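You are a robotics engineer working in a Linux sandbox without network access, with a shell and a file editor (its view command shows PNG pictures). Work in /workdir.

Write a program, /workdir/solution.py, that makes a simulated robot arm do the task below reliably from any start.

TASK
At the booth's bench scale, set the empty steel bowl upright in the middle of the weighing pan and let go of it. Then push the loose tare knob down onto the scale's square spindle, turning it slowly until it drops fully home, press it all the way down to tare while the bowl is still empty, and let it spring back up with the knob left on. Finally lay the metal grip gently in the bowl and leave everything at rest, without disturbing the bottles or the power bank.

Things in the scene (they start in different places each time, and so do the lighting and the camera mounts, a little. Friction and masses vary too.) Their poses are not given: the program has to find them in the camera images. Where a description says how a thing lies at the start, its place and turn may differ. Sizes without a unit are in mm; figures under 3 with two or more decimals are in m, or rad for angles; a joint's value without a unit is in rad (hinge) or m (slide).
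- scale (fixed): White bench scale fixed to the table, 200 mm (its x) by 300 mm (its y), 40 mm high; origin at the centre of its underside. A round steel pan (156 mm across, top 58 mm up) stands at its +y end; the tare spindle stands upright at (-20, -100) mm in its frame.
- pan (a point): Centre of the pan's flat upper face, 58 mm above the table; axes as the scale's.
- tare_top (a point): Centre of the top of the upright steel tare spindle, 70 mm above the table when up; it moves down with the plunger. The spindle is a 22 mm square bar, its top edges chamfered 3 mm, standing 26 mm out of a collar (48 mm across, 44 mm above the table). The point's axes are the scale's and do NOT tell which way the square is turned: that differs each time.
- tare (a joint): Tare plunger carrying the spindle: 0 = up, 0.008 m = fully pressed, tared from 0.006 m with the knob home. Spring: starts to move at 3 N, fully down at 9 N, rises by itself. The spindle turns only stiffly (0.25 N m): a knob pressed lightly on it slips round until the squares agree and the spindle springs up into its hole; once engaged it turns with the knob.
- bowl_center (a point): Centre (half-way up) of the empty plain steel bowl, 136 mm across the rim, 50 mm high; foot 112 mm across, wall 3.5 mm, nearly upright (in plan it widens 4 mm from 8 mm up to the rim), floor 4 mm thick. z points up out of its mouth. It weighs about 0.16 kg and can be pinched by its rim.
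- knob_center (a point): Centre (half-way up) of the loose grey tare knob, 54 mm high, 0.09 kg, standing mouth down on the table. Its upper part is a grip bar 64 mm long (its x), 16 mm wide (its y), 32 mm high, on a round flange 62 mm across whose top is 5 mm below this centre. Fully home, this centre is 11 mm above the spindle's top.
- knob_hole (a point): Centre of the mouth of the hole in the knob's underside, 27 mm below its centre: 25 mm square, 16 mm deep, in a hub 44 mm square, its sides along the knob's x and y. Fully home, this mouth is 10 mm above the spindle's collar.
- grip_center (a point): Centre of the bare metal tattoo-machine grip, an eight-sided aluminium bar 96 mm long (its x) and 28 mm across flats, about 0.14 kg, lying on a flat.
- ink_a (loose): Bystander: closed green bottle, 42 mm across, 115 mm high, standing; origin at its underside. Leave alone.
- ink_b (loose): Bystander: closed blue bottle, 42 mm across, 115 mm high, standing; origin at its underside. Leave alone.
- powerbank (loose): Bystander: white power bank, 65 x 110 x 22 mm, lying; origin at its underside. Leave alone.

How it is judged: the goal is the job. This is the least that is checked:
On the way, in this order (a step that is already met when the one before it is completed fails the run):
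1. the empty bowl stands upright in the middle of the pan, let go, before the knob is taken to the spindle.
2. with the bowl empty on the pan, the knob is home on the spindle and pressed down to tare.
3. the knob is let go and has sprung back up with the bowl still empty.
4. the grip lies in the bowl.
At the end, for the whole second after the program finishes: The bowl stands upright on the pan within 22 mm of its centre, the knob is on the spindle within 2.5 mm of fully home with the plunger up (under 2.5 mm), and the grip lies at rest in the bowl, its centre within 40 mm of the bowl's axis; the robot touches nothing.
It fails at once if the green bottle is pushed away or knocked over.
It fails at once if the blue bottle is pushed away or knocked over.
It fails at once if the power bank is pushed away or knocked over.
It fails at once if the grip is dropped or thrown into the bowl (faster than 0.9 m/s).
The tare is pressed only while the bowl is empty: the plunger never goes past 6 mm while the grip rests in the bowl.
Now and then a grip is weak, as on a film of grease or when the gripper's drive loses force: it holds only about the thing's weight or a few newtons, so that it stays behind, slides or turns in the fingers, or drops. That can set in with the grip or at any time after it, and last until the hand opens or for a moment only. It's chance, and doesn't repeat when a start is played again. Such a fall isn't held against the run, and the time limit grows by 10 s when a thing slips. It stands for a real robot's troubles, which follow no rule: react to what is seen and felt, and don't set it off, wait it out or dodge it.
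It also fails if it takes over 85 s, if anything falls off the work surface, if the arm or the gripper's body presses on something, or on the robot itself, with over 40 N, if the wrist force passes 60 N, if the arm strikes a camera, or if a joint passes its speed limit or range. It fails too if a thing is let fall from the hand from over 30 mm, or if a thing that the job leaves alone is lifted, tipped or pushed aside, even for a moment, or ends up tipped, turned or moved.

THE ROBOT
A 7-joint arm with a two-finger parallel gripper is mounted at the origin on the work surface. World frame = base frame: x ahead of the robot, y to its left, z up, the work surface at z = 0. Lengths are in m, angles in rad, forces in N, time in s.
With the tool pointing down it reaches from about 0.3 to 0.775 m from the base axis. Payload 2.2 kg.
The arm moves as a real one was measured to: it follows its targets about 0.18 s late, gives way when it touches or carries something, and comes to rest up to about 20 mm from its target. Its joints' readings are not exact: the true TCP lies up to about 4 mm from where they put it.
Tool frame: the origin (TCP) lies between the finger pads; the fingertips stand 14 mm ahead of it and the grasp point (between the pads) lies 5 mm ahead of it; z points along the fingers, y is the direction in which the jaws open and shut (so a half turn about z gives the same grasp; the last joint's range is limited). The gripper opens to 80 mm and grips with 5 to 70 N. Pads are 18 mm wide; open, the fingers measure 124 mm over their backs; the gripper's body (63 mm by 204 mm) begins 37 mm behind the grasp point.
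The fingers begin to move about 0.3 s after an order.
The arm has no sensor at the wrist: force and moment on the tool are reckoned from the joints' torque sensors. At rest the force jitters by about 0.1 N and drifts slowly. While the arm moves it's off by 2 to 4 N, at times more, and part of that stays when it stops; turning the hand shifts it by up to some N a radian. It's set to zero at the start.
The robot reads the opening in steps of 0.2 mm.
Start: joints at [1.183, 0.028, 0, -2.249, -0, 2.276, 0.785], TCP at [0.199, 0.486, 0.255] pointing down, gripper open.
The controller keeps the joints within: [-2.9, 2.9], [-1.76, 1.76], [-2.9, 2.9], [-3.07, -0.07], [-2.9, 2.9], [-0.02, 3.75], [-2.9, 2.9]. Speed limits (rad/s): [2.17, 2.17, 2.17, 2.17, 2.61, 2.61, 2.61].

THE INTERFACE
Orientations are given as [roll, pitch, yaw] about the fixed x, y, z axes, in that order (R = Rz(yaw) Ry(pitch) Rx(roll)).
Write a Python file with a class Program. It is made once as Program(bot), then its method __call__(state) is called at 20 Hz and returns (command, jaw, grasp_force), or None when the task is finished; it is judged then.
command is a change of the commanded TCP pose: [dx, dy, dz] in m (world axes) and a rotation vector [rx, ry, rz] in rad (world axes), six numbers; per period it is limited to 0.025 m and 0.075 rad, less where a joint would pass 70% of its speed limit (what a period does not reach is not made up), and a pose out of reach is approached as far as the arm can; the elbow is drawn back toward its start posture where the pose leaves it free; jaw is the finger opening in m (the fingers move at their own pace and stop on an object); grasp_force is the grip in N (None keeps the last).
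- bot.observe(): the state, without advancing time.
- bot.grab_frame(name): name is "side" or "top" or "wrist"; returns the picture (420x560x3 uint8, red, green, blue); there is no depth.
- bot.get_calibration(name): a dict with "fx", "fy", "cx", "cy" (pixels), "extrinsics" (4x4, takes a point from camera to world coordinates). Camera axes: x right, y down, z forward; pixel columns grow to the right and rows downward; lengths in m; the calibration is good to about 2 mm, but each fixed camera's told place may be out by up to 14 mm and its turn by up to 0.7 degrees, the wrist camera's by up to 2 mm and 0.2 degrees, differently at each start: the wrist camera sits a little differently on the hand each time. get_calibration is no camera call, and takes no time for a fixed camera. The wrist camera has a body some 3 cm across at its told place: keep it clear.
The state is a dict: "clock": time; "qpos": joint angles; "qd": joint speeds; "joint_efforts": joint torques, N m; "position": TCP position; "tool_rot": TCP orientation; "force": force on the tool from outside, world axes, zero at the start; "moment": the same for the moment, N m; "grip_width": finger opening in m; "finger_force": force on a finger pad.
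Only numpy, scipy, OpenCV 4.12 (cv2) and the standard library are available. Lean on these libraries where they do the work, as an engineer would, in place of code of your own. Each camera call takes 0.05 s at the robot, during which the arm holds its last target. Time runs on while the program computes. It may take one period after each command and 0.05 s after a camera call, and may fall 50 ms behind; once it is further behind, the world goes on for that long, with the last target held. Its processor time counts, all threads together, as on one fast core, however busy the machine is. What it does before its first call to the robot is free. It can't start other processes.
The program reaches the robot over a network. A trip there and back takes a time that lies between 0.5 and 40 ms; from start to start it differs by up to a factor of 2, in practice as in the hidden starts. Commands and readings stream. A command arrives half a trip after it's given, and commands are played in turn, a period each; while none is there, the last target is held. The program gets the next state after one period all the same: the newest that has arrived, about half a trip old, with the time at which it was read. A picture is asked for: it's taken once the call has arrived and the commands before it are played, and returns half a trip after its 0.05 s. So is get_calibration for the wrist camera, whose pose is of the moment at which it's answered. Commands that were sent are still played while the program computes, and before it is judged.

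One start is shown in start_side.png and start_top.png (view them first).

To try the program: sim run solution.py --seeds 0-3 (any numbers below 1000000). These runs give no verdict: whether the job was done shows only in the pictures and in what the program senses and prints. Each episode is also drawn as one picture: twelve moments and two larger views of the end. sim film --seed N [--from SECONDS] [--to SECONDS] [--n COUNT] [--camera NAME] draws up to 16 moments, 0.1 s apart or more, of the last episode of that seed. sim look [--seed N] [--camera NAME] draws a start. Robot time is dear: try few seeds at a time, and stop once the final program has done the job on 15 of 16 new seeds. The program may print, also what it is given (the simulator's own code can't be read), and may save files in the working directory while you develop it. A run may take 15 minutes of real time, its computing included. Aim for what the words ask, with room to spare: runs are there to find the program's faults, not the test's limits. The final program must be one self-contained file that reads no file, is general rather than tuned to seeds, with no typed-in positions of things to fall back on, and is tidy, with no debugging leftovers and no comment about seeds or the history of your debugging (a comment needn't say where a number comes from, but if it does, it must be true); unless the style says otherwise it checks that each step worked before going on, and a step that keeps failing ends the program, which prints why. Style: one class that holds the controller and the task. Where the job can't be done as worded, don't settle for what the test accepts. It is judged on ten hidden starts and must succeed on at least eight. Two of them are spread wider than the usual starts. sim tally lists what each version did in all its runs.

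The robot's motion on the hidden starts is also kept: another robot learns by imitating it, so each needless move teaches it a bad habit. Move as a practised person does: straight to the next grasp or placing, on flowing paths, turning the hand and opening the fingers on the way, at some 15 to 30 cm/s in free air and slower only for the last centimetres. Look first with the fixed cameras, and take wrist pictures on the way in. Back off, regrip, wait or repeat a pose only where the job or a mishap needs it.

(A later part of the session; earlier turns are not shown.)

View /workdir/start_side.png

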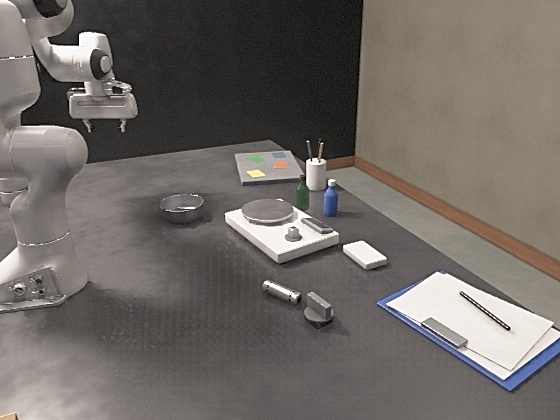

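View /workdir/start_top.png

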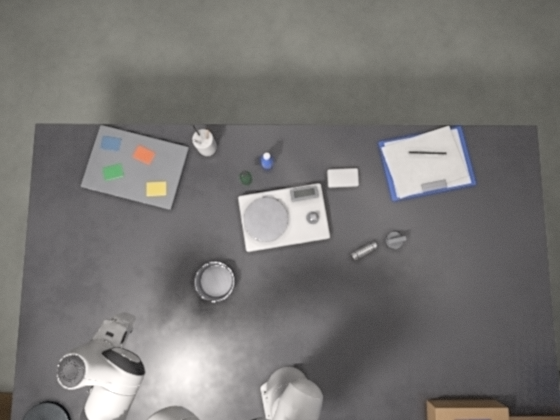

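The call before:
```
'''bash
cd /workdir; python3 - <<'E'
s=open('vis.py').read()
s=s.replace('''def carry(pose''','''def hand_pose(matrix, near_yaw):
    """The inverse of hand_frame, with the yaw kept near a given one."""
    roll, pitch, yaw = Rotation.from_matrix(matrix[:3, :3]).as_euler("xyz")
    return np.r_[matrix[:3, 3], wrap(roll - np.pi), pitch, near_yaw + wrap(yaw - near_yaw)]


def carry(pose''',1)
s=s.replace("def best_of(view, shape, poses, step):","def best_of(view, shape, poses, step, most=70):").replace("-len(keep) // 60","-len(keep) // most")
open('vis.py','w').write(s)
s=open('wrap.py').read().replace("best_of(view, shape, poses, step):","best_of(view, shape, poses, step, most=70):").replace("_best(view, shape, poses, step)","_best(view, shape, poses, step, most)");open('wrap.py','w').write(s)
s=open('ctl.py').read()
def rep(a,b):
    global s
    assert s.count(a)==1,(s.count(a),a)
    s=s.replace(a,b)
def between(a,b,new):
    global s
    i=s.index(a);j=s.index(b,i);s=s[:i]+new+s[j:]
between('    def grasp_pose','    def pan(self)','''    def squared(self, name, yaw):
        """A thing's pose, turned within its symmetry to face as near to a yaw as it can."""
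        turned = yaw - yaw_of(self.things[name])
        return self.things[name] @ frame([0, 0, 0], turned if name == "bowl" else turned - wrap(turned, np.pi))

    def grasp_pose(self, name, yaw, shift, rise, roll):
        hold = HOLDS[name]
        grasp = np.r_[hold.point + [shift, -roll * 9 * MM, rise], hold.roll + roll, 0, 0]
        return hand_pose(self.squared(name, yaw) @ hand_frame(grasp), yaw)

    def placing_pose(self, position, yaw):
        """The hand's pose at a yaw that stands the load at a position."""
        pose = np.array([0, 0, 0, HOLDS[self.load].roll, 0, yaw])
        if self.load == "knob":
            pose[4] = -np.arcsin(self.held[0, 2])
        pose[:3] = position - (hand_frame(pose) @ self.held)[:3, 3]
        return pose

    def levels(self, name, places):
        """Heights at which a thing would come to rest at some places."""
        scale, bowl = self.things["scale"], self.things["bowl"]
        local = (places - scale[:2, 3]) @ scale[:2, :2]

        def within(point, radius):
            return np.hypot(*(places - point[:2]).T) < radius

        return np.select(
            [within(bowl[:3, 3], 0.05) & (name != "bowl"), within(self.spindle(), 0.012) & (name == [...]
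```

View /workdir/pics/w.png

```text
seed 0: ran (26.97 s, 0.44 s of it while the program computed)
  peaks (forces smoothed over 0.04 s; joint_speed as a share of its limit): {'wrist_N': 15.46, 'joint_speed': 0.54}
    Done.
1 run
seed 0 drawn, picture: /workdir/pics/film_31_0.png
2 2.29 BOWL  -0.59 [524.5 470.0   0.0] [0.0 0.0 0.0]
2 2.29 BOWL  0.86 [523.8 470.9  -0.5] [0.0 0.0 0.0]
3 2.71 BOWL  -0.53 [522.3 472.4  -0.5] [0.0 0.0 0.0]
3 2.71 BOWL  0.68 [522.2 473.0  -1.2] [0.0 0.0 0.0]
4 3.07 BOWL  -0.57 [522.2 473.0  -1.2] [0.0 0.0 0.0]
4 3.07 BOWL  0.73 [522.0 473.2  -1.1] [0.0 0.0 0.0]
5 4.78 BOWL_HELD held -0.44 [ -9.1  58.4 -42.9] [-5.4  0.0  0.0]
5 4.78 BOWL_HELD held -0.47 [ -9.1  58.4 -42.9] [-5.4  0.0  0.0]
5 4.78 BOWL_HELD held 0.58 [ -9.3  58.6 -43.5] [-5.4  0.0  0.0]
5 4.78 SCALE  -0.00 [ 515.3 -165.6   -0.5] [  0.0   0.0 -14.3]
5 4.78 SCALE  0.00 [ 515.3 -165.6   -0.5] [  0.0   0.0 -14.3]
6 5.94 BOWL_HELD held -0.42 [ -9.3  58.6 -43.5] [-5.4  0.0 -0.0]
6 5.94 BOWL_HELD held -0.38 [ -9.3  58.6 -43.5] [-5.4  0.0 -0.0]
6 5.94 BOWL_HELD held 0.52 [ -9.9  58.8 -45.6] [-5.4  0.0 -0.0]
6 5.94 SCALE  -0.45 [ 519.2 -127.6   -0.5] [  0.0   0.0 -15.0]
6 5.94 SCALE  0.00 [ 519.2 -127.6   -0.5] [  0.0   0.0 -15.0]
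7 6.36 BOWL_HELD held -0.43 [ -9.9  58.8 -45.6] [-5.4  0.0  0.0]
7 6.36 BOWL_HELD held -0.37 [ -9.9  58.8 -45.6] [-5.4  0.0  0.0]
7 6.36 BOWL_HELD held 0.58 [-10.0  58.7 -45.6] [-5.4  0.0  0.0]
7 6.36 SCALE  -0.47 [ 530.2 -145.9   -0.5] [  0.0   0.0 -12.6]
7 6.36 SCALE  0.00 [ 530.2 -145.9   -0.5] [  0.0   0.0 -12.6]
8 8.53 BOWL  -0.57 [582.7  12.2  57.5] [ 0.0  0.0 -0.1]
8 8.53 BOWL  0.83 [582.5  13.1  56.8] [ 0.0  0.0 -0.1]
9 8.94 SCALE  -0.56 [ 525.6 -143.0   -0.5] [  0.0   0.0 -15.0]
9 8.94 SCALE  0.80 [ 524.5 -142.6   -1.6] [  0.0   0.0 -15.6]
10 9.35 SCALE  -0.58 [ 527.3 -140.4   -1.6] [  0.0   0.0 -15.3]
10 9.35 SCALE  0.90 [ 527.4 -139.9   -0.1] [  0.0   0.0 -15.5]
10 9.35 SQUARE  0.69 [ 526.1 -139.9   -0.1] [ 0.0  0.0 11.8]
11 9.71 SCALE  -0.73 [ 530.6 -140.5   -0.1] [  0.0   0.0 -16.2]
11 9.71 SCALE  0.96 [ 530.0 -141.0   -0.4] [  0.0   0.0 -15.9]
11 9.71 SQUARE  0.67 [ 529.5 -140.6   -0.4] [ 0.0  0.0 13.1]
12 10.07 KNOB  -0.49 [ 524.8 -323.6   -1.6] [ 0.0  0.0 -3.0]
12 10.07 KNOB  0.69 [ 525.3 -323.5   -0.2] [ 0.0  0.0 -4.3]
13 10.44 KNOB  -0.46 [ 525.3 -323.5   -0.2] [ 0.0  0.0 -6.6]
13 10.44 KNOB  0.70 [ 526.1 -323.5   -0.4] [ 0.0  0.0 -6.8]
14 10.86 KNOB  -0.47 [ 526.3 -322.0   -0.4] [ 0.0  0.0 -4.5]
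14 10.86 KNOB  0.67 [ 526.9 -322.1   -0.3] [ 0.0  0.0 -4.5]
15 12.62 KNOB_HELD held -0.43 [ -0.3  -1.5 -40.2] [ 0.0  0.0 -0.0]
15 12.62 KNOB_HELD held -0.44 [ -0.3  -1.5 -40.2] [ 0.0  0.0 -0.0]
15 12.62 KNOB_HELD held 0.75 [ -0.7  -1.6 -40.5] [ 0.0  0.0 -0.0]
15 12.62 SCALE  -0.94 [ 536.7 -141.5   -0.4] [  0.0   0.0 -15.6]
15 12.62 SCALE  0.00 [ 536.7 -141.5   -0.4] [  0.0   0.0 -15.6]
16 13.47 KNOB_HELD held -0.53 [ -0.7  -1.6 -40.5] [ 0.0  0.0 -0.0]
16 13.47 KNOB_HELD held -0.53 [ -0.7  -1.6 -40.5] [ 0.0  0.0 -0.0]
16 13.47 KNOB_HELD held 0.82 [ -0.4  -1.6 -41.3] [ 0.0  0.0 -0.0]
16 13.47 SCALE  -0.71 [ 528.6 -140.6   -0.4] [  0.0   0.0 -15.9]
16 13.47 SCALE  0.94 [ 528.4 -140.8   -0.5] [  0.0   0.0 -15.9]
17 18.39 KNOB  -0.40 [ 527.3 -139.9   53.5] [0.0 0.0 6.7]
17 18.39 KNOB  0.62 [ 528.2 -139.5   53.9] [0.0 0.0 6.7]
18 19.56 GRIP  -0.44 [ 364.2 -245.1   -1.6] [ 0.0  0.0 87.3]
18 19.56 GRIP  0.80 [ 363.5 -244.9   -1.6] [ 0.0  0.0 86.1]
19 19.93 GRIP  -0.56 [ 365.0 -245.0   -1.6] [ 0.0  0.0 86.1]
19 19.93 GRIP  0.80 [ 365.2 -244.4   -1.6] [ 0.0  0.0 86.4]
20 20.28 GRIP  -0.50 [ 368.3 -243.1   -1.6] [ 0.0  0.0 86.4]
20 20.28 GRIP  0.86 [ 368.1 -243.6   -1.6] [ 0.0  0.0 86.5]
21 22.04 GRIP held -0.48 [  1.3  -1.5 -22.2] [ 0.0  0.0 -0.0]
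21 22.04 GRIP held -0.53 [  2.8  -1.5 -24.1] [ 0.0 -4.0 -0.0]
21 22.04 GRIP held 0.73 [  1.2  -1.6 -22.2] [ 0.0  0.0 -0.0]
22 22.76 GRIP held -0.46 [  2.7  -0.1 -19.2] [0.0 0.0 0.0]
22 22.76 GRIP held -0.47 [  2.7  -0.1 -19.2] [0.0 0.0 0.0]
22 22.76 GRIP held 0.76 [  2.9  -0.6 -19.2] [0.0 0.0 0.0]
23 23.12 GRIP held -0.50 [  2.9  -0.6 -19.2] [ 0.0  0.0 -0.0]
23 23.12 GRIP held -0.50 [  2.9  -0.6 -19.2] [ 0.0  0.0 -0.0]
23 23.12 GRIP held 0.72 [  2.9  -0.6 -19.2] [ 0.0  0.0 -0.0]
24 23.49 GRIP held -0.48 [  2.9  -0.6 -19.2] [ 0.0  0.0 -0.0]
24 23.49 GRIP held -0.49 [  2.9  -0.6 -19.2] [ 0.0  0.0 -0.0]
24 23.49 GRIP held 0.74 [  2.9  -0.6 -19.2] [ 0.0  0.0 -0.0]
24 23.49 BOWL  -0.51 [584.0  14.6  56.8] [ 0.0  0.0 -0.1]
24 23.49 BOWL  0.84 [584.6  14.8  57.4] [ 0.0  0.0 -0.1]
25 25.41 GRIP  -0.50 [587.6  12.9  61.4] [ 0.0  0.0 86.0]
25 25.41 GRIP  0.80 [587.9  12.9  61.4] [ 0.0  0.0 86.1]
 8.62 [595.8 -49.4 169.4] e [5.6 5.3 8.3] s [-8.1 -6.7 -4.8] rpy [ 6.2 -1.0 0.8] F [ 5.7 -5.8 -0.9] Mz-0.47 w30.0 ff0 ['pick:843'] 0
 8.72 [594.8 -50.0 169.2] e [ 7.1 14.7 10.5] s [-10.1 -16.2 -8.8] rpy [ 6.0 -0.8 0.6] F [ 6.3 -5.3 -0.4] Mz-0.49 w30.0 ff0 ['pick:843'] 0
 8.82 [591.7 -52.2 166.4] e [ 8.4 29.3 11.8] s [-10.9 -31.1 -10.0] rpy [ 5.8 -0.4 0.4] F [ 6.6 -3.9 -0.1] Mz-0.50 w30.0 ff0 ['pick:843'] 0
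 8.99 [585.0 -66.1 160.1] e [ 9.5 45.9 13.0] s [-11.3 -48.0 -10.6] rpy [ 5.5 0.5 -0.5] F [ 5.5 -5.1 0.4] Mz-0.43 w40.2 ff0 ['pick:843'] 2
 9.09 [581.4 -79.2 156.9] e [12.6 58.9 16.4] s [-14.2 -61.3 -13.8] rpy [ 5.3 0.8 -1.4] F [ 4.5 -4.6 -0.3] Mz-0.36 w41.8 ff0 ['pick:843'] 0
 9.19 [577.1 -98.9 153.1] e [15.1 65.3 19.0] s [-16.7 -67.9 -16.5] rpy [ 4.8 0.7 -2.2] F [ 6.0 -5.2 1.0] Mz-0.43 w42.0 ff0 ['pick:843'] 0
 9.29 [ 571.0 -125.0 147.8] e [17.7 73.3 22.0] s [-19.3 -75.6 -19.8] rpy [ 4.3 0.6 -2.8] F [ 6.9 -5.0 0.8] Mz-0.49 w42.0 ff0 ['pick:843'] 48
 9.45 [ 559.3 -168.2 137.6] e [12.7 56.2 18.4] s [-14.1 -58.3 -16.3] rpy [ 3.6 0.6 -3.7] F [ 4.9 -6.2 -1.0] Mz-0.37 w42.0 ff0 ['pick:843'] 0
 9.55 [ 552.5 -190.4 131.7] e [12.6 60.1 18.8] s [-13.8 -62.2 -16.9] rpy [ 3.2 0.5 -4.0] F [ 6.1 -5.6 -0.9] Mz-0.42 w42.0 ff0 ['pick:843'] 0
 9.65 [ 544.7 -213.3 125.3] e [13.2 69.8 20.5] s [-14.0 -72.0 -18.7] rpy [ 2.6 0.4 -4.4] F [ 5.5 -6.9 0.1] Mz-0.39 w42.0 ff0 ['pick:843'] 46
 9.81 [ 531.0 -250.0 115.0] e [ 4.6 53.2 15.2] s [ -4.7 -55.6 -13.5] rpy [ 1.9 0.4 -5.1] F [ 6.2 -7.5 0.3] Mz-0.47 w42.0 ff0 ['pick:843'] 1
 9.91 [ 524.7 -270.2 110.0] e [ 1.8 46.3 13.5] s [ -0.9 -49.3 -12.1] rpy [ 1.5 0.4 -5.5] F [ 5.9 -6.2 1.9] Mz-0.41 w42.0 ff0 ['pick:843'] 1
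10.01 [ 519.9 -290.2 105.4] e [-1.6 33.5 10.7] s [ 4.5 -37.1 -10.0] rpy [ 1.1 0.3 -5.8] F [ 4.3 -7.6 -0.2] Mz-0.35 w42.0 ff0 ['pick:843'] 51
10.18 [ 515.0 -314.5 98.8] e [-8.9 9.4 4.6] s [ 14.5 -13.3 -4.6] rpy [ 0.6 0.3 -6.2] F [ 6.6 -6.0 -0.0] Mz-0.45 w42.0 ff0 ['pick:850'] 0
10.28 [ 515.5 -320.5 96.4] e [-9.8 3.1 5.2] s [17.1 -7.3 -5.3] rpy [ 0.4 0.4 -6.0] F [ 5.8 -7.0 -0.2] Mz-0.42 w42.0 ff0 ['pick:850'] 0
10.38 [ 519.2 -322.1 95.3] e [-6.1 1.4 13.7] s [ 13.0 -6.1 -14.1] rpy [ 0.1 0.3 -5.4] F [ 5.0 -6.6 0.5] Mz-0.35 w42.0 ff0 ['pick:850'] 24
10.54 [ 525.6 -320.4 91.8] e [ 0.2 3.1 21.0] s [ 5.5 -8.6 -21.9] rpy [-0.1 0.2 -4.6] F [ 5.0 -6.1 0.5] Mz-0.32 w42.0 ff0 ['pick:850'] 0
10.64 [ 526.6 -319.9 87.0] e [ 1.1 3.7 26.0] s [ 4.0 -9.8 -27.6] rpy [-0.1 0.1 -4.5] F [ 6.3 -6.6 1.7] Mz-0.40 w42.0 ff0 ['pick:850'] 0
10.74 [ 525.8 -320.2 78.3] e [-0.0 3.3 24.4] s [ 5.0 -10.0 -26.5] rpy [-0.2 0.1 -4.5] F [ 6.2 -5.6 2.1] Mz-0.39 w42.0 ff0 ['pick:850'] 0
10.91 [ 523.2 -322.2 59.9] e [-2.9 1.1 12.0] s [ 9.0 -7.8 -13.6] rpy [-0.2 0.3 -4.8] F [ 5.8 -5.5 1.0] Mz-0.36 w42.0 ff0 ['pick:850'] 0
11.01 [ 522.5 -323.5 51.8] e [-3.8 -0.4 7.5] s [11.0 -6.0 -8.0] rpy [-0.2 0.4 -4.9] F [ 5.9 -5.7 -0.6] Mz-0.38 w42.0 ff0 ['pick:850'] 0
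11.11 [ 523.3 -324.1 47.0] e [-3.3 -1.5 5.5] s [11.2 -4.4 -5.0] rpy [-0.2 0.4 -4.9] F [ 4.9 -6.5 -0.7] Mz-0.35 w42.0 ff0 ['pick:850'] 0
11.21 [ 525.0 -323.9 44.5] e [-1.8 -1.7 4.4] s [ 9.7 -4.0 -3.6] rpy [-0.1 0.3 -4.8] F [ 4.4 -6.6 -0.8] Mz-0.32 w42.0 ff0 ['pick:850'] 0
11.31 [ 526.8 -322.9 43.1] e [-0.1 -0.8 3.4] s [ 7.5 -4.8 -3.0] rpy [-0.0 0.1 -4.8] F [ 3.6 -7.0 -1.3] Mz-0.28 w42.0 ff0 ['wait_for:544'] 0
11.41 [ 527.9 -321.9 42.2] e [1.0 0.2 2.5] s [ 5.7 -6.2 -2.9] rpy [ 0.1 -0.0 -4.7] F [ 3.4 -7.0 -1.3] Mz-0.28 w42.0 ff0 ['wait_for:544'] 0
11.51 [ 528.2 -321.4 41.5] e [1.3 0.8 1.8] s [ 4.9 -7.1 -2.8] rpy [ 0.2 -0.1 -4.7] F [ 3.6 -7.0 -1.5] Mz-0.28 w42.0 ff0 ['wait_for:544'] 0
11.61 [ 528.0 -321.6 40.9] e [1.1 0.5 1.3] s [ 4.9 -7.0 -2.6] rpy [ 0.2 -0.1 -4.6] F [ 3.8 -6.6 -1.1] Mz-0.30 w40.4 ff0 ['wait_for:544'] 0
11.71 [ 527.4 -322.2 40.4] e [ 0.5 -0.1 0.7] s [ 5.4 -6.2 -2.1] rpy [ 0.1 -0.0 -4.5] F [ 4.6 -6.4 -1.1] Mz-0.33 w32.0 ff0 ['wait_for:544'] 1
11.81 [ 527.0 -322.7 39.9] e [ 0.1 -0.6 0.3] s [ 5.9 -5.3 -1.6] rpy [ 0.1 -0.0 -4.4] F [ 5.0 -6.2 -1.3] Mz-0.34 w22.2 ff0 ['wait_for:544'] 1
11.91 [ 527.1 -323.1 39.9] e [ 0.2 -0.9 0.1] s [ 5.9 -4.8 -1.4] rpy [ 0.0 -0.0 -4.3] F [ 5.8 -6.5 -1.9] Mz-0.38 w15.9 ff40 ['bring:884'] 9
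12.01 [ 527.2 -323.0 39.8] e [ 0.3 -0.9 -2.5] s [ 5.7 -4.5 1.2] rpy [ 0.0 -0.0 -4.2] F [ 5.2 -6.2 -0.4] Mz-0.38 w15.9 ff40 ['bring:884'] 0
12.11 [ 527.2 -323.0 39.8] e [ 0.3 -0.9 -10.7] s [ 5.6 -4.3 9.5] rpy [ 0.0 -0.0 -4.1] F [ 5.2 -6.2 -0.4] Mz-0.38 w15.9 ff40 ['bring:884'] 0
12.21 [ 527.4 -323.0 39.9] e [ 0.5 -2.5 -25.9] s [ 5.3 -2.7 25.2] rpy [ 0.0 -0.1 -4.1] F [ 5.4 -6.2 -2.5] Mz-0.37 w15.9 ff40 ['bring:884'] 0
12.31 [ 528.5 -323.2 41.1] e [ 1.4 -9.3 -45.8] s [ 4.2 4.2 46.2] rpy [-0.1 -0.2 -4.1] F [ 4.7 -5.7 -3.8] Mz-0.33 w15.9 ff40 ['bring:884'] 0
12.41 [ 531.3 -323.7 47.8] e [ 3.9 -23.3 -60.2] s [ 1.3 18.4 61.5] rpy [-0.3 -0.6 -4.1] F [ 3.8 -6.3 -5.3] Mz-0.30 w15.9 ff40 ['bring:884'] 0
12.51 [ 535.4 -322.2 63.0] e [ 7.7 -42.2 -60.2] s [-3.1 37.9 61.9] rpy [-0.3 -0.8 -4.1] F [ 6.9 -6.7 -4.2] Mz-0.44 w15.9 ff40 ['bring:884'] 1
12.67 [ 541.7 -308.5 98.6] e [ 13.4 -62.1 -33.9] s [-9.6 58.7 36.2] rpy [-0.0 -1.1 -4.0] F [ 6.3 -7.5 -2.7] Mz-0.43 w15.9 ff40 ['bring:884'] 0
12.77 [ 543.7 -291.9 117.1] e [ 14.8 -72.7 -16.8] s [-11.5 69.8 19.0] rpy [ 0.0 -1.2 -3.8] F [ 6.8 -7.0 -1.0] Mz-0.45 w15.9 ff40 ['bring:884'] 2
12.87 [ 544.2 -267.3 127.6] e [ 14.7 -75.0 -6.3] s [-11.8 72.5 8.3] rpy [ 0.1 -1.2 -3.5] F [ 6.4 -9.1 -0.1] Mz-0.48 w15.9 ff40 ['bring:884'] 0
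12.97 [ 543.5 -236.4 131.2] e [ 13.5 -67.5 -2.6] s [-11.1 65.1 4.7] rpy [ 0.4 -0.6 -3.1] F [ 6.4 -9.1 -0.1] Mz-0.47 w15.9 ff40 ['finish:539'] 0
13.07 [ 542.4 -204.8 130.9] e [ 11.9 -52.6 -2.2] s [-10.2 49.9 4.5] rpy [ 0.6 0.1 -2.6] F [ 7.2 -6.7 -0.3] Mz-0.49 w15.9 ff40 ['finish:539'] 0
13.17 [ 541.5 -177.0 129.4] e [ 10.9 -34.2 -1.9] s [-10.4 30.7 4.7] rpy [ 0.6 0.4 -2.1] F [ 5.0 -6.1 -1.2] Mz-0.35 w15.9 ff40 ['finish:539'] 0
13.27 [ 540.2 -156.3 128.0] e [ 9.4 -16.7 -0.3] s [-11.2 12.0 4.5] rpy [ 0.6 0.5 -1.8] F [ 5.1 -7.6 -2.5] Mz-0.36 w15.9 ff40 ['finish:539'] 0
13.37 [ 538.0 -144.4 126.9] e [ 7.3 -5.0 2.4] s [-11.2 -0.9 3.4] rpy [ 0.5 0.5 -1.6] F [ 4.3 -7.3 -1.1] Mz-0.32 w15.9 ff40 ['finish:539'] 2
13.53 [ 533.5 -141.0 124.7] e [ 2.9 -1.6 4.9] s [-6.7 -3.3 1.3] rpy [ 0.3 0.3 -1.7] F [ 3.7 -5.9 -0.6] Mz-0.27 w15.9 ff40 ['finish:539'] 0
13.62 [ 531.4 -141.5 123.0] e [ 1.5 -2.2 5.6] s [-4.6 -1.6 0.5] rpy [ 0.2 0.2 -1.8] F [ 4.9 -6.9 -1.0] Mz-0.32 w15.9 ff40 ['finish:539'] 0
13.72 [ 530.0 -141.4 121.4] e [ 0.8 -2.1 5.2] s [-3.2 -0.9 0.4] rpy [ 0.2 0.1 -1.8] F [ 5.2 -6.6 -1.1] Mz-0.34 w15.9 ff40 ['finish:539'] 0
13.82 [ 528.8 -141.1 120.1] e [-0.1 -1.9 4.2] s [-1.7 -0.7 0.6] rpy [ 0.1 0.1 -1.9] F [ 5.4 -6.5 -0.9] Mz-0.35 w15.9 ff40 ['finish:539'] 0
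13.93 [ 527.8 -140.9 119.1] e [-1.0 -1.7 3.3] s [-0.1 -0.6 0.7] rpy [ 0.1 0.0 -1.9] F [ 4.9 -6.4 -0.4] Mz-0.33 w15.9 ff40 ['wait_for:544'] 0
14.03 [ 527.3 -140.8 118.5] e [-1.5 -1.6 2.7] s [ 1.0 -0.3 0.5] rpy [ 0.1 0.0 -1.9] F [ 4.8 -6.0 -0.5] Mz-0.32 w15.9 ff40 ['wait_for:544'] 0
14.12 [ 527.2 -140.8 118.3] e [-1.7 -1.5 2.5] s [ 1.5 -0.0 -0.0] rpy [ 0.1 0.0 -1.9] F [ 4.7 -5.9 -0.4] Mz-0.31 w15.9 ff40 ['wait_for:544'] 0
14.22 [ 527.2 -140.8 118.3] e [-1.6 -1.5 2.5] s [ 1.8 0.4 -0.7] rpy [ 0.0 -0.0 -1.9] F [ 4.7 -5.9 -0.3] Mz-0.31 w15.9 ff40 ['wait_for:544'] 2
14.32 [ 527.4 -140.6 118.3] e [-1.5 -1.4 2.5] s [ 2.1 0.6 -1.4] rpy [ 0.0 -0.0 -1.9] F [ 4.6 -6.1 -0.4] Mz-0.30 w15.9 ff40 ['wait_for:544'] 1
14.43 [ 527.5 -140.2 118.1] e [-1.3 -1.0 2.3] s [ 2.2 0.3 -1.7] rpy [ 0.0 -0.0 -1.9] F [ 4.5 -6.5 -0.3] Mz-0.31 w15.9 ff40 ['wait_for:544'] 0
14.53 [ 527.6 -139.6 117.6] e [-1.2 -0.4 3.2] s [ 2.4 -0.3 -2.8] rpy [ 0.0 -0.0 -1.9] F [ 4.3 -6.7 -0.2] Mz-0.31 w15.9 ff40 ['seat_knob:967'] 1
14.62 [ 527.7 -139.2 116.9] e [-1.2 0.1 5.3] s [ 2.6 -1.0 -4.9] rpy [ 0.0 -0.0 -1.9] F [ 4.1 -7.0 -0.5] Mz-0.30 w15.9 ff40 ['seat_knob:967'] 0
14.72 [ 527.8 -138.9 115.9] e [-1.1 0.3 7.1] s [ 2.7 -1.4 -6.6] rpy [ 0.0 -0.0 -1.9] F [ 4.0 -6.7 -0.5] Mz-0.29 w15.9 ff40 ['seat_knob:967'] 3
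14.82 [ 527.8 -138.9 113.9] e [-1.1 0.4 7.9] s [ 2.9 -1.6 -7.5] rpy [ 0.0 -0.1 -1.9] F [ 4.4 -6.6 -0.3] Mz-0.29 w15.9 ff40 ['seat_knob:967'] 2
14.93 [ 527.7 -138.8 111.1] e [-1.1 0.4 7.9] s [ 3.0 -1.7 -7.5] rpy [ 0.0 -0.1 -1.9] F [ 4.8 -6.7 -0.5] Mz-0.32 w15.9 ff40 ['seat_knob:967'] 0
15.03 [ 527.5 -138.8 108.0] e [-1.3 0.5 7.6] s [ 3.2 -1.7 -7.2] rpy [ 0.0 -0.0 -1.9] F [ 4.7 -6.1 -0.4] Mz-0.31 w15.9 ff40 ['seat_knob:967'] 2
15.12 [ 528.0 -138.7 105.8] e [-0.9 0.5 7.5] s [ 2.7 -1.8 -7.1] rpy [ 0.0 -0.2 -1.8] F [ 3.4 -6.3 3.0] Mz-0.26 w15.9 ff40 ['seat_knob:967'] 2
15.22 [ 528.0 -138.6 105.0] e [-0.8 0.6 7.7] s [ 2.6 -1.8 -7.3] rpy [-0.0 -0.2 -1.8] F [ 3.0 -6.5 3.9] Mz-0.26 w15.9 ff40 ['seat_knob:967'] 1
15.32 [ 528.1 -138.6 104.6] e [-0.8 0.6 7.7] s [ 2.6 -1.8 -7.3] rpy [-0.0 -0.2 -1.8] F [ 3.1 -6.5 4.1] Mz-0.26 w15.9 ff40 ['seat_knob:967'] 2
15.43 [ 528.1 -138.6 104.2] e [-0.8 0.6 7.8] s [ 2.6 -1.9 -7.3] rpy [-0.1 -0.2 -1.7] F [ 3.1 -6.4 4.2] Mz-0.28 w15.9 ff40 ['seat_knob:967'] 2
15.53 [ 528.2 -138.5 103.9] e [-0.7 0.7 7.9] s [ 2.5 -2.0 -7.5] rpy [-0.2 -0.2 -1.4] F [ 2.7 -6.5 4.1] Mz-0.27 w15.9 ff40 ['seat_knob:967'] 0
15.62 [ 528.3 -138.2 103.7] e [-0.6 1.0 8.1] s [ 2.4 -2.3 -7.6] rpy [-0.4 -0.2 -0.6] F [ 3.6 -6.5 4.2] Mz-0.30 w15.9 ff40 ['seat_knob:967'] 2
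15.72 [ 528.3 -138.0 103.5] e [-0.5 1.2 8.3] s [ 2.4 -2.4 -7.9] rpy [-0.5 -0.1 0.9] F [ 4.3 -5.9 4.1] Mz-0.33 w15.9 ff40 ['seat_knob:967'] 3
15.82 [ 528.1 -138.0 101.9] e [-0.7 1.2 9.2] s [ 2.6 -2.5 -8.8] rpy [-0.6 -0.0 2.7] F [ 4.2 -6.1 0.8] Mz-0.22 w15.9 ff40 ['seat_knob:967'] 0
15.93 [ 528.0 -137.9 99.1] e [-0.8 1.4 9.2] s [ 2.7 -2.6 -8.7] rpy [-0.7 -0.0 4.6] F [ 4.6 -4.5 -0.6] Mz-0.24 w15.9 ff40 ['seat_knob:967'] 0
16.02 [ 527.8 -137.7 95.6] e [-1.1 1.6 10.1] s [ 2.9 -2.8 -9.7] rpy [-0.7 0.0 5.7] F [ 5.1 -4.7 -0.2] Mz-0.25 w15.9 ff40 ['press_knob:976'] 0
16.12 [ 527.8 -137.6 92.4] e [-1.1 1.6 11.4] s [ 2.9 -2.9 -11.0] rpy [-0.7 -0.1 6.2] F [ 3.9 -3.8 2.6] Mz-0.23 w15.9 ff40 ['press_knob:976'] 0
16.23 [ 528.0 -137.6 90.8] e [-0.8 1.7 14.4] s [ 2.7 -2.9 -14.0] rpy [-0.7 -0.1 6.4] F [ 3.8 -3.8 4.1] Mz-0.24 w15.9 ff40 ['press_knob:976'] 2
16.32 [ 528.2 -137.6 89.6] e [-0.6 1.7 17.5] s [ 2.4 -2.9 -17.1] rpy [-0.7 -0.2 6.4] F [ 2.6 -3.7 5.6] Mz-0.21 w15.9 ff40 ['press_knob:976'] 0
16.43 [ 528.2 -137.5 87.6] e [-0.6 1.7 19.5] s [ 2.5 -3.0 -19.1] rpy [-0.7 -0.3 6.5] F [ 2.4 -3.7 6.5] Mz-0.22 w15.9 ff40 ['press_knob:976'] 2
16.52 [ 528.2 -137.5 85.3] e [-0.6 1.8 20.7] s [ 2.5 -3.0 -20.3] rpy [-0.7 -0.3 6.5] F [ 2.4 -3.6 9.7] Mz-0.27 w15.7 ff40 ['press_knob:976'] 2
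16.62 [ 528.5 -137.5 85.2] e [-0.4 1.7 22.7] s [ 2.2 -3.0 -22.2] rpy [-0.8 -0.4 6.5] F [-0.9 -2.5 14.1] Mz-0.23 w15.7 ff40 ['press_knob:976'] 0
16.73 [ 528.4 -137.5 85.2] e [-0.4 1.7 22.2] s [ 2.3 -3.0 -21.8] rpy [-0.8 -0.4 6.5] F [-0.8 -2.4 14.3] Mz-0.23 w15.7 ff40 ['finish:539'] 1
16.82 [ 528.4 -137.5 85.2] e [-0.4 1.7 15.6] s [ 2.3 -3.0 -15.2] rpy [-0.8 -0.4 6.5] F [-0.6 -2.4 14.4] Mz-0.24 w15.7 ff40 ['finish:539'] 0
16.93 [ 528.4 -137.5 85.2] e [-0.4 1.7 4.8] s [ 2.3 -3.0 -4.4] rpy [-0.8 -0.4 6.6] F [-0.5 -2.6 14.3] Mz-0.24 w15.7 ff40 ['finish:539'] 0
17.02 [ 528.5 -137.5 85.4] e [-0.4 1.7 -1.6] s [ 2.2 -3.0 2.1] rpy [-0.8 -0.4 6.6] F [-0.2 -2.9 10.4] Mz-0.24 w15.7 ff40 ['finish:539'] 1
17.12 [ 528.6 -137.6 85.6] e [-0.2 1.7 -2.6] s [ 2.1 -2.9 3.0] rpy [-0.8 -0.4 6.6] F [-0.3 -3.0 7.2] Mz-0.24 w15.7 ff40 ['finish:539'] 0
17.23 [ 528.6 -137.6 86.6] e [-0.2 1.6 -1.6] s [ 2.0 -2.9 2.0] rpy [-0.8 -0.4 6.7] F [-0.6 -3.1 5.7] Mz-0.24 w15.7 ff40 ['wait_for:544'] 1
17.32 [ 528.7 -137.6 87.9] e [-0.2 1.6 -0.4] s [ 2.0 -2.9 0.8] rpy [-0.8 -0.4 6.7] F [-0.3 -3.5 4.2] Mz-0.23 w15.7 ff40 ['wait_for:544'] 0
17.43 [ 528.7 -137.6 88.2] e [-0.2 1.6 0.0] s [ 2.0 -2.9 0.4] rpy [-0.8 -0.4 6.7] F [-0.0 -3.8 3.7] Mz-0.26 w15.7 ff40 ['wait_for:544'] 0
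17.52 [ 528.7 -137.6 88.3] e [-0.2 1.6 0.0] s [ 2.0 -2.8 0.4] rpy [-0.8 -0.4 6.7] F [ 4.4 -5.0 1.1] Mz-0.23 w17.5 ff1 ['wait_for:544'] 0
17.62 [ 528.8 -137.7 88.4] e [-0.0 1.6 -0.6] s [ 1.9 -2.8 1.0] rpy [-0.8 -0.4 6.7] F [ 4.6 -5.1 -0.2] Mz-0.25 w25.9 ff1 ['finish:539'] 0
17.73 [ 528.8 -137.7 88.4] e [-0.0 1.6 -5.5] s [ 1.9 -2.8 5.9] rpy [-0.8 -0.4 6.7] F [ 4.6 -5.1 -0.2] Mz-0.25 w35.6 ff1 ['finish:539'] 0
17.82 [ 528.8 -137.7 88.5] e [ 0.0 1.6 -16.3] s [ 1.8 -2.8 16.7] rpy [-0.8 -0.4 6.7] F [ 4.4 -5.0 -0.4] Mz-0.25 w41.1 ff1 ['finish:539'] 2
17.93 [ 529.3 -137.8 89.6] e [ 0.5 1.4 -31.0] s [ 1.4 -2.7 31.4] rpy [-0.8 -0.5 6.7] F [ 3.4 -4.6 -1.9] Mz-0.25 w42.0 ff1 ['finish:539'] 1
18.02 [ 530.6 -138.2 93.6] e [ 1.7 1.1 -41.8] s [-0.5 -2.5 44.5] rpy [-0.9 -0.8 6.8] F [ 5.7 -4.8 -2.9] Mz-0.32 w42.0 ff0 ['finish:539'] 0
18.12 [ 531.2 -138.5 103.2] e [ 2.4 0.7 -41.5] s [-1.7 -2.2 46.2] rpy [-1.0 -0.8 6.9] F [ 6.1 -4.2 -3.1] Mz-0.33 w42.0 ff0 ['finish:539'] 0
18.23 [ 531.6 -138.9 118.4] e [ 2.8 0.3 -29.7] s [-2.8 -1.9 36.6] rpy [-1.0 -0.6 7.2] F [ 4.7 -5.7 -3.3] Mz-0.26 w42.0 ff0 ['finish:539'] 2
18.32 [ 531.7 -139.2 135.0] e [ 3.0 0.2 -13.5] s [-3.9 -1.6 20.1] rpy [-1.0 -0.5 7.5] F [ 5.8 -7.1 -2.1] Mz-0.34 w42.0 ff0 ['pick:843'] 48
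18.49 [ 531.0 -139.3 152.2] e [4.3 1.3 3.8] s [-5.8 -2.7 -0.1] rpy [-1.1 -0.5 8.0] F [ 6.1 -6.1 -0.0] Mz-0.34 w42.0 ff0 ['pick:843'] 0
18.59 [ 530.5 -139.2 153.8] e [9.0 4.7 5.4] s [-10.8 -6.2 -3.7] rpy [-1.0 -0.4 8.4] F [ 6.4 -6.0 -0.6] Mz-0.34 w42.0 ff0 ['pick:843'] 1
18.69 [ 528.8 -139.8 152.6] e [16.1 9.8 4.2] s [-17.8 -11.4 -2.7] rpy [-0.8 -0.2 9.3] F [ 6.2 -4.9 0.1] Mz-0.33 w42.0 ff0 ['pick:843'] 2
18.79 [ 525.0 -142.5 150.1] e [24.1 14.7 1.7] s [-25.8 -16.3 0.2] rpy [-0.6 0.1 11.3] F [ 6.3 -3.3 -0.1] Mz-0.33 w46.3 ff0 ['pick:843'] 0
18.89 [ 518.6 -148.3 146.6] e [31.2 17.5 -1.9] s [-33.0 -19.1 4.3] rpy [-0.3 0.7 14.7] F [ 7.9 -4.6 -0.1] Mz-0.38 w47.9 ff0 ['pick:843'] 0
18.99 [ 509.2 -156.6 143.4] e [35.3 18.0 -5.0] s [-37.3 -19.3 7.9] rpy [ 0.1 1.2 19.4] F [ 6.8 -3.6 -1.8] Mz-0.30 w47.9 ff0 ['pick:843'] 0
19.09 [ 497.5 -166.5 142.3] e [37.1 16.7 -6.2] s [-39.3 -17.8 9.5] rpy [ 0.5 1.3 25.0] F [ 7.2 -2.7 -1.1] Mz-0.32 w47.9 ff0 ['pick:843'] 1
19.19 [ 484.1 -176.7 142.7] e [37.3 15.3 -5.7] s [-39.7 -15.9 9.3] rpy [ 0.7 1.3 31.0] F [ 3.5 -0.0 -1.7] Mz-0.17 w47.9 ff0 ['pick:843'] 2
19.29 [ 470.0 -186.1 143.9] e [36.7 14.6 -4.5] s [-39.2 -14.9 8.2] rpy [ 0.9 1.1 37.2] F [ 3.8 0.1 -2.1] Mz-0.20 w47.9 ff0 ['pick:843'] 2
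19.39 [ 455.7 -194.5 145.0] e [36.1 15.0 -1.5] s [-38.6 -15.0 5.3] rpy [ 1.0 1.0 43.5] F [ 2.6 -0.9 -2.0] Mz-0.10 w47.9 ff0 ['pick:843'] 0
19.49 [ 441.7 -202.0 145.7] e [39.7 18.8 9.7] s [-39.8 -17.0 -4.0] rpy [ 1.2 0.8 49.8] F [ 3.3 0.7 -0.6] Mz-0.16 w47.9 ff0 ['pick:843'] 31
19.66 [ 419.9 -213.4 144.0] e [31.2 15.9 23.6] s [-33.9 -15.7 -19.9] rpy [ 1.2 0.4 59.0] F [1.2 2.5 1.2] Mz-0.20 w47.9 ff0 ['pick:850'] 0
19.76 [ 409.7 -218.4 140.0] e [32.3 18.0 39.6] s [-35.2 -17.9 -36.0] rpy [ 1.1 0.3 64.2] F [1.6 1.7 1.8] Mz-0.11 w47.9 ff0 ['pick:850'] 2
19.86 [ 396.3 -224.7 130.7] e [28.6 17.6 55.6] s [-31.4 -17.8 -52.6] rpy [ 0.8 0.2 70.6] F [-0.2 1.3 0.5] Mz-0.04 w47.9 ff0 ['pick:850'] 25
20.02 [ 372.8 -235.4 106.1] e [ 8.4 9.0 47.1] s [-10.6 -9.2 -45.1] rpy [ 0.6 0.1 78.6] F [-1.8 1.4 0.6] Mz-0.09 w47.9 ff0 ['pick:850'] 1
20.12 [ 365.1 -238.9 90.8] e [ 1.1 5.8 43.9] s [ -2.6 -6.4 -43.3] rpy [ 0.5 0.0 81.9] F [-2.8 2.2 1.6] Mz-0.06 w47.9 ff0 ['pick:850'] 0
20.23 [ 360.7 -240.9 74.2] e [-4.0 3.6 37.8] s [ 3.9 -4.9 -38.4] rpy [ 0.5 0.0 84.2] F [-3.5 0.4 0.2] Mz0.03 w47.9 ff0 ['pick:850'] 27
20.38 [ 356.0 -239.5 50.2] e [-9.3 5.0 18.9] s [ 11.6 -7.8 -19.9] rpy [ 0.6 -0.1 85.8] F [-3.2 -1.3 -0.5] Mz0.13 w47.9 ff0 ['pick:850'] 2
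20.48 [ 355.7 -238.9 40.7] e [-10.4 5.3 13.2] s [ 15.3 -9.9 -14.2] rpy [ 0.7 -0.2 86.1] F [-1.6 -0.3 -0.5] Mz0.05 w47.9 ff0 ['pick:850'] 0
20.58 [ 358.0 -239.7 34.7] e [-9.0 4.2 10.6] s [ 15.5 -9.9 -11.5] rpy [ 0.6 -0.1 86.4] F [-2.1 0.5 -0.1] Mz0.01 w47.9 ff0 ['pick:850'] 0
20.68 [ 361.5 -241.3 31.0] e [-6.2 2.4 9.0] s [ 13.1 -8.5 -10.4] rpy [ 0.4 -0.1 86.5] F [-2.2 0.4 -0.9] Mz0.01 w47.9 ff0 ['pick:850'] 2
20.78 [ 364.9 -242.8 28.2] e [-3.2 0.9 7.1] s [ 9.8 -6.8 -9.3] rpy [ 0.2 -0.0 86.6] F [-2.9 1.2 0.1] Mz-0.02 w47.9 ff0 ['wait_for:544'] 1
20.88 [ 367.0 -243.6 25.6] e [-1.1 -0.0 4.7] s [ 7.1 -5.5 -7.6] rpy [ 0.2 0.0 86.6] F [-3.4 0.6 0.4] Mz0.01 w47.9 ff0 ['wait_for:544'] 1
20.98 [ 367.8 -243.8 23.3] e [-0.3 -0.2 2.4] s [ 6.1 -5.1 -5.5] rpy [ 0.1 0.0 86.6] F [-3.4 0.7 0.4] Mz0.02 w47.9 ff0 ['wait_for:544'] 0
21.08 [ 367.7 -243.7 21.6] e [-0.4 -0.0 0.6] s [ 6.2 -5.2 -3.7] rpy [ 0.2 -0.0 86.6] F [-3.1 0.4 0.5] Mz0.02 w47.9 ff0 ['wait_for:544'] 0
21.18 [ 367.5 -243.4 20.7] e [-0.6 0.2 -0.2] s [ 6.6 -5.5 -2.4] rpy [ 0.2 -0.0 86.7] F [-3.2 0.6 0.7] Mz0.02 w42.4 ff0 ['wait_for:544'] 2
21.28 [ 367.6 -243.4 20.6] e [-0.5 0.2 -0.3] s [ 6.6 -5.6 -2.2] rpy [ 0.1 -0.0 86.7] F [-3.2 0.8 0.9] Mz0.02 w33.1 ff0 ['wait_for:544'] 1
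21.38 [ 367.7 -243.4 20.6] e [-0.4 0.2 -0.4] s [ 6.5 -5.6 -2.0] rpy [ 0.1 -0.0 86.7] F [-3.3 0.7 0.3] Mz0.02 w27.7 ff40 ['bring:884'] 30
21.48 [ 367.7 -243.4 20.6] e [-0.4 0.2 -2.9] s [ 6.6 -5.7 0.6] rpy [ 0.1 -0.0 86.7] F [-3.3 0.7 0.3] Mz0.01 w27.7 ff40 ['bring:884'] 2
21.58 [ 367.7 -243.4 20.6] e [ -0.4 0.2 -11.1] s [ 6.7 -5.7 8.9] rpy [ 0.1 -0.0 86.7] F [-3.4 0.8 0.3] Mz0.02 w27.7 ff40 ['bring:884'] 1
21.68 [ 367.9 -243.5 20.7] e [ -0.6 -0.3 -26.3] s [ 6.9 -5.2 24.8] rpy [ 0.1 0.0 86.7] F [-3.4 0.9 -0.7] Mz0.02 w27.7 ff40 ['bring:884'] 0
21.78 [ 368.9 -244.0 21.7] e [ -2.5 -4.4 -47.2] s [ 8.6 -1.0 46.7] rpy [-0.0 0.1 86.7] F [-3.3 1.7 -2.1] Mz-0.02 w27.7 ff40 ['bring:884'] 0
21.88 [ 371.4 -245.2 27.8] e [ -7.1 -14.0 -67.1] s [12.9 8.8 67.3] rpy [-0.3 0.2 86.7] F [-3.7 0.8 -3.2] Mz0.01 w27.7 ff40 ['bring:884'] 0
21.98 [ 375.4 -245.4 42.4] e [-19.2 -33.5 -82.2] s [23.6 27.6 81.1] rpy [-0.2 0.1 86.9] F [-5.1 0.7 -4.2] Mz0.02 w27.7 ff40 ['bring:884'] 38
22.14 [ 387.2 -240.2 81.0] e [-23.5 -47.6 -59.1] s [28.6 43.7 60.0] rpy [-0.3 0.0 87.8] F [-3.8 -0.7 -3.3] Mz0.05 w27.7 ff40 ['bring:884'] 0
22.24 [ 396.7 -229.8 104.9] e [-30.9 -57.8 -43.4] s [35.7 54.2 44.7] rpy [-0.5 0.1 87.9] F [-5.6 -0.9 -2.6] Mz0.04 w27.7 ff40 ['bring:884'] 1
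22.34 [ 409.7 -210.1 125.7] e [-34.7 -58.3 -25.2] s [39.3 55.2 26.7] rpy [-0.7 0.1 87.8] F [-4.2 -1.0 -2.2] Mz0.06 w27.7 ff40 ['bring:884'] 2
22.44 [ 425.0 -185.3 140.7] e [-36.3 -53.9 -10.4] s [40.7 50.8 11.8] rpy [-0.9 0.2 87.8] F [-3.5 0.1 -1.1] Mz0.04 w27.7 ff40 ['bring:884'] 2
22.54 [ 440.6 -160.2 148.4] e [-37.8 -49.4 -2.7] s [42.1 46.0 4.0] rpy [-1.2 0.1 87.7] F [-2.9 -0.4 -2.3] Mz0.09 w27.7 ff40 ['bring:884'] 2
22.64 [ 454.5 -137.2 151.8] e [-41.1 -47.1 0.7] s [45.5 43.3 0.4] rpy [-1.3 -0.1 87.5] F [-4.7 -1.0 -2.9] Mz0.14 w27.7 ff40 ['bring:884'] 2
22.81 [ 478.3 -103.2 153.7] e [-39.8 -39.9 2.8] s [44.7 35.8 -2.0] rpy [-1.4 -0.4 87.2] F [-2.7 2.5 -1.5] Mz-0.00 w27.7 ff40 ['bring:884'] 0
22.91 [490.9 -87.7 153.0] e [-44.7 -44.9 2.5] s [50.0 40.8 -1.8] rpy [-1.4 -0.6 87.1] F [-4.7 0.2 -1.2] Mz0.06 w27.7 ff40 ['bring:884'] 1
23.01 [505.4 -71.9 152.4] e [-47.0 -48.6 2.7] s [52.7 44.7 -2.1] rpy [-1.2 -0.6 86.9] F [-5.3 -2.2 -0.1] Mz0.17 w27.7 ff40 ['set_down:904'] 0
23.18 [533.9 -39.5 151.6] e [-35.7 -35.7 5.1] s [41.8 31.9 -4.6] rpy [-1.1 -0.6 86.8] F [-4.1 0.5 -3.4] Mz0.11 w27.7 ff40 ['set_down:904'] 0
23.27 [547.5 -22.8 150.1] e [-30.0 -28.2 9.0] s [36.8 24.4 -8.5] rpy [-1.0 -0.7 86.8] F [-5.6 0.7 -2.4] Mz0.10 w27.7 ff40 ['set_down:904'] 0
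23.38 [559.8 -9.2 147.8] e [-21.2 -18.6 15.3] s [ 28.8 14.8 -14.9] rpy [-0.9 -0.7 86.7] F [-4.6 0.4 -1.3] Mz0.09 w27.7 ff40 ['set_down:904'] 3
23.54 [575.3 7.7 139.2] e [-6.5 -2.6 22.1] s [ 14.2 -2.2 -21.8] rpy [-0.7 -0.8 86.6] F [-3.1 0.8 -0.5] Mz0.08 w27.7 ff40 ['set_down:904'] 0
23.64 [579.0 11.4 131.4] e [-3.1 0.8 26.6] s [ 10.8 -6.0 -26.3] rpy [-0.3 -0.8 86.5] F [-3.7 -0.7 -0.2] Mz0.15 w27.7 ff40 ['set_down:904'] 0
23.74 [579.4 10.5 121.4] e [-3.4 -0.7 26.5] s [ 11.4 -4.4 -26.2] rpy [ 0.4 -0.6 86.4] F [-3.4 -0.2 -0.7] Mz0.08 w27.7 ff40 ['set_down:904'] 2
23.84 [579.4 8.3 110.0] e [-4.0 -3.3 21.5] s [ 12.6 -1.0 -21.0] rpy [ 0.8 -0.5 86.2] F [-3.1 -0.0 -1.5] Mz0.06 w27.7 ff40 ['set_down:904'] 1
23.94 [579.9 7.3 98.5] e [-3.8 -4.6 14.4] s [ 13.0 1.6 -13.8] rpy [ 0.8 -0.4 86.1] F [-3.4 1.0 -1.8] Mz-0.00 w27.7 ff40 ['touch_down:893'] 1
24.04 [580.9 8.0 89.1] e [-3.0 -4.1 8.3] s [12.7 2.0 -7.6] rpy [ 0.7 -0.3 86.1] F [-2.8 0.1 -3.1] Mz0.04 w27.7 ff40 ['touch_down:893'] 3
24.14 [582.1 9.7 82.8] e [-1.7 -2.3 4.6] s [11.7 0.7 -3.9] rpy [ 0.6 -0.3 86.0] F [-4.8 -0.2 4.9] Mz0.02 w27.7 ff40 ['touch_down:893'] 2
24.24 [584.7 11.0 83.3] e [ 0.8 -1.1 6.3] s [ 9.1 -0.6 -5.7] rpy [ 0.1 -0.1 86.0] F [-2.2 -0.8 -2.2] Mz0.08 w27.7 ff40 ['wait_for:544'] 2
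24.34 [585.6 11.9 82.8] e [ 1.7 -0.1 5.8] s [ 8.2 -1.5 -5.1] rpy [-0.1 0.0 86.1] F [-2.6 -1.6 -0.1] Mz0.09 w27.7 ff40 ['wait_for:544'] 2
24.44 [585.9 12.1 82.8] e [2.1 0.0 5.7] s [ 7.8 -1.7 -5.1] rpy [-0.2 0.1 86.1] F [-3.5 -1.5 2.2] Mz0.12 w27.7 ff40 ['wait_for:544'] 2
24.54 [586.0 12.0 82.6] e [2.2 0.0 5.6] s [ 7.8 -1.7 -5.0] rpy [-0.2 0.2 86.1] F [-3.1 -1.1 -0.4] Mz0.10 w29.3 ff0 ['wait_for:544'] 0
24.64 [585.7 11.9 81.2] e [ 1.8 -0.2 3.3] s [ 8.1 -1.5 -2.7] rpy [-0.1 0.3 86.2] F [-3.0 -0.5 0.1] Mz0.07 w37.7 ff0 ['finish:539'] 1
24.74 [585.4 11.6 79.5] e [ 1.5 -0.4 -3.3] s [ 8.4 -1.2 3.9] rpy [-0.1 0.4 86.2] F [-3.6 -0.1 0.1] Mz0.06 w41.5 ff0 ['finish:539'] 0
24.84 [585.4 11.4 78.9] e [ 1.5 -0.7 -15.0] s [ 8.4 -1.0 15.7] rpy [-0.1 0.5 86.2] F [-3.6 0.3 0.0] Mz0.04 w42.0 ff0 ['finish:539'] 3
24.94 [586.8 11.4 79.9] e [ 3.0 -0.7 -30.4] s [ 7.0 -1.0 31.1] rpy [-0.2 0.5 86.2] F [-4.3 0.5 -1.0] Mz0.04 w42.0 ff0 ['finish:539'] 3
25.04 [590.0 11.5 83.7] e [ 6.1 -0.5 -42.8] s [ 2.1 -1.7 44.6] rpy [-0.7 0.5 86.2] F [-3.9 -0.5 -2.9] Mz0.08 w42.0 ff0 ['finish:539'] 2
25.14 [592.5 11.2 93.0] e [ 8.7 -0.9 -44.0] s [-2.0 -1.4 47.5] rpy [-1.0 0.6 86.2] F [-3.1 0.6 -3.8] Mz0.02 w42.0 ff0 ['finish:539'] 0
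25.24 [593.4 10.3 108.1] e [ 9.6 -1.7 -33.3] s [-5.1 -0.2 38.9] rpy [-0.9 0.7 86.0] F [-3.7 -0.3 -3.2] Mz0.07 w42.0 ff0 ['finish:539'] 0
25.34 [593.6 9.8 125.2] e [ 9.7 -2.3 -16.8] s [-8.4 1.1 22.8] rpy [-0.8 0.8 85.6] F [-3.7 1.3 -2.5] Mz-0.00 w42.0 ff0 ['finish:539'] 26
25.51 [593.2 10.3 144.5] e [ 9.4 -1.7 2.4] s [-10.8 1.1 0.9] rpy [-0.8 0.7 85.2] F [-3.1 0.3 0.0] Mz0.04 w42.0 ff0 ['finish:539'] 0
25.61 [592.3 11.1 146.8] e [ 8.5 -0.9 4.7] s [-12.1 0.3 -3.7] rpy [-0.7 0.6 85.1] F [-2.3 0.0 -0.0] Mz0.05 w42.0 ff0 ['finish:539'] 2
```

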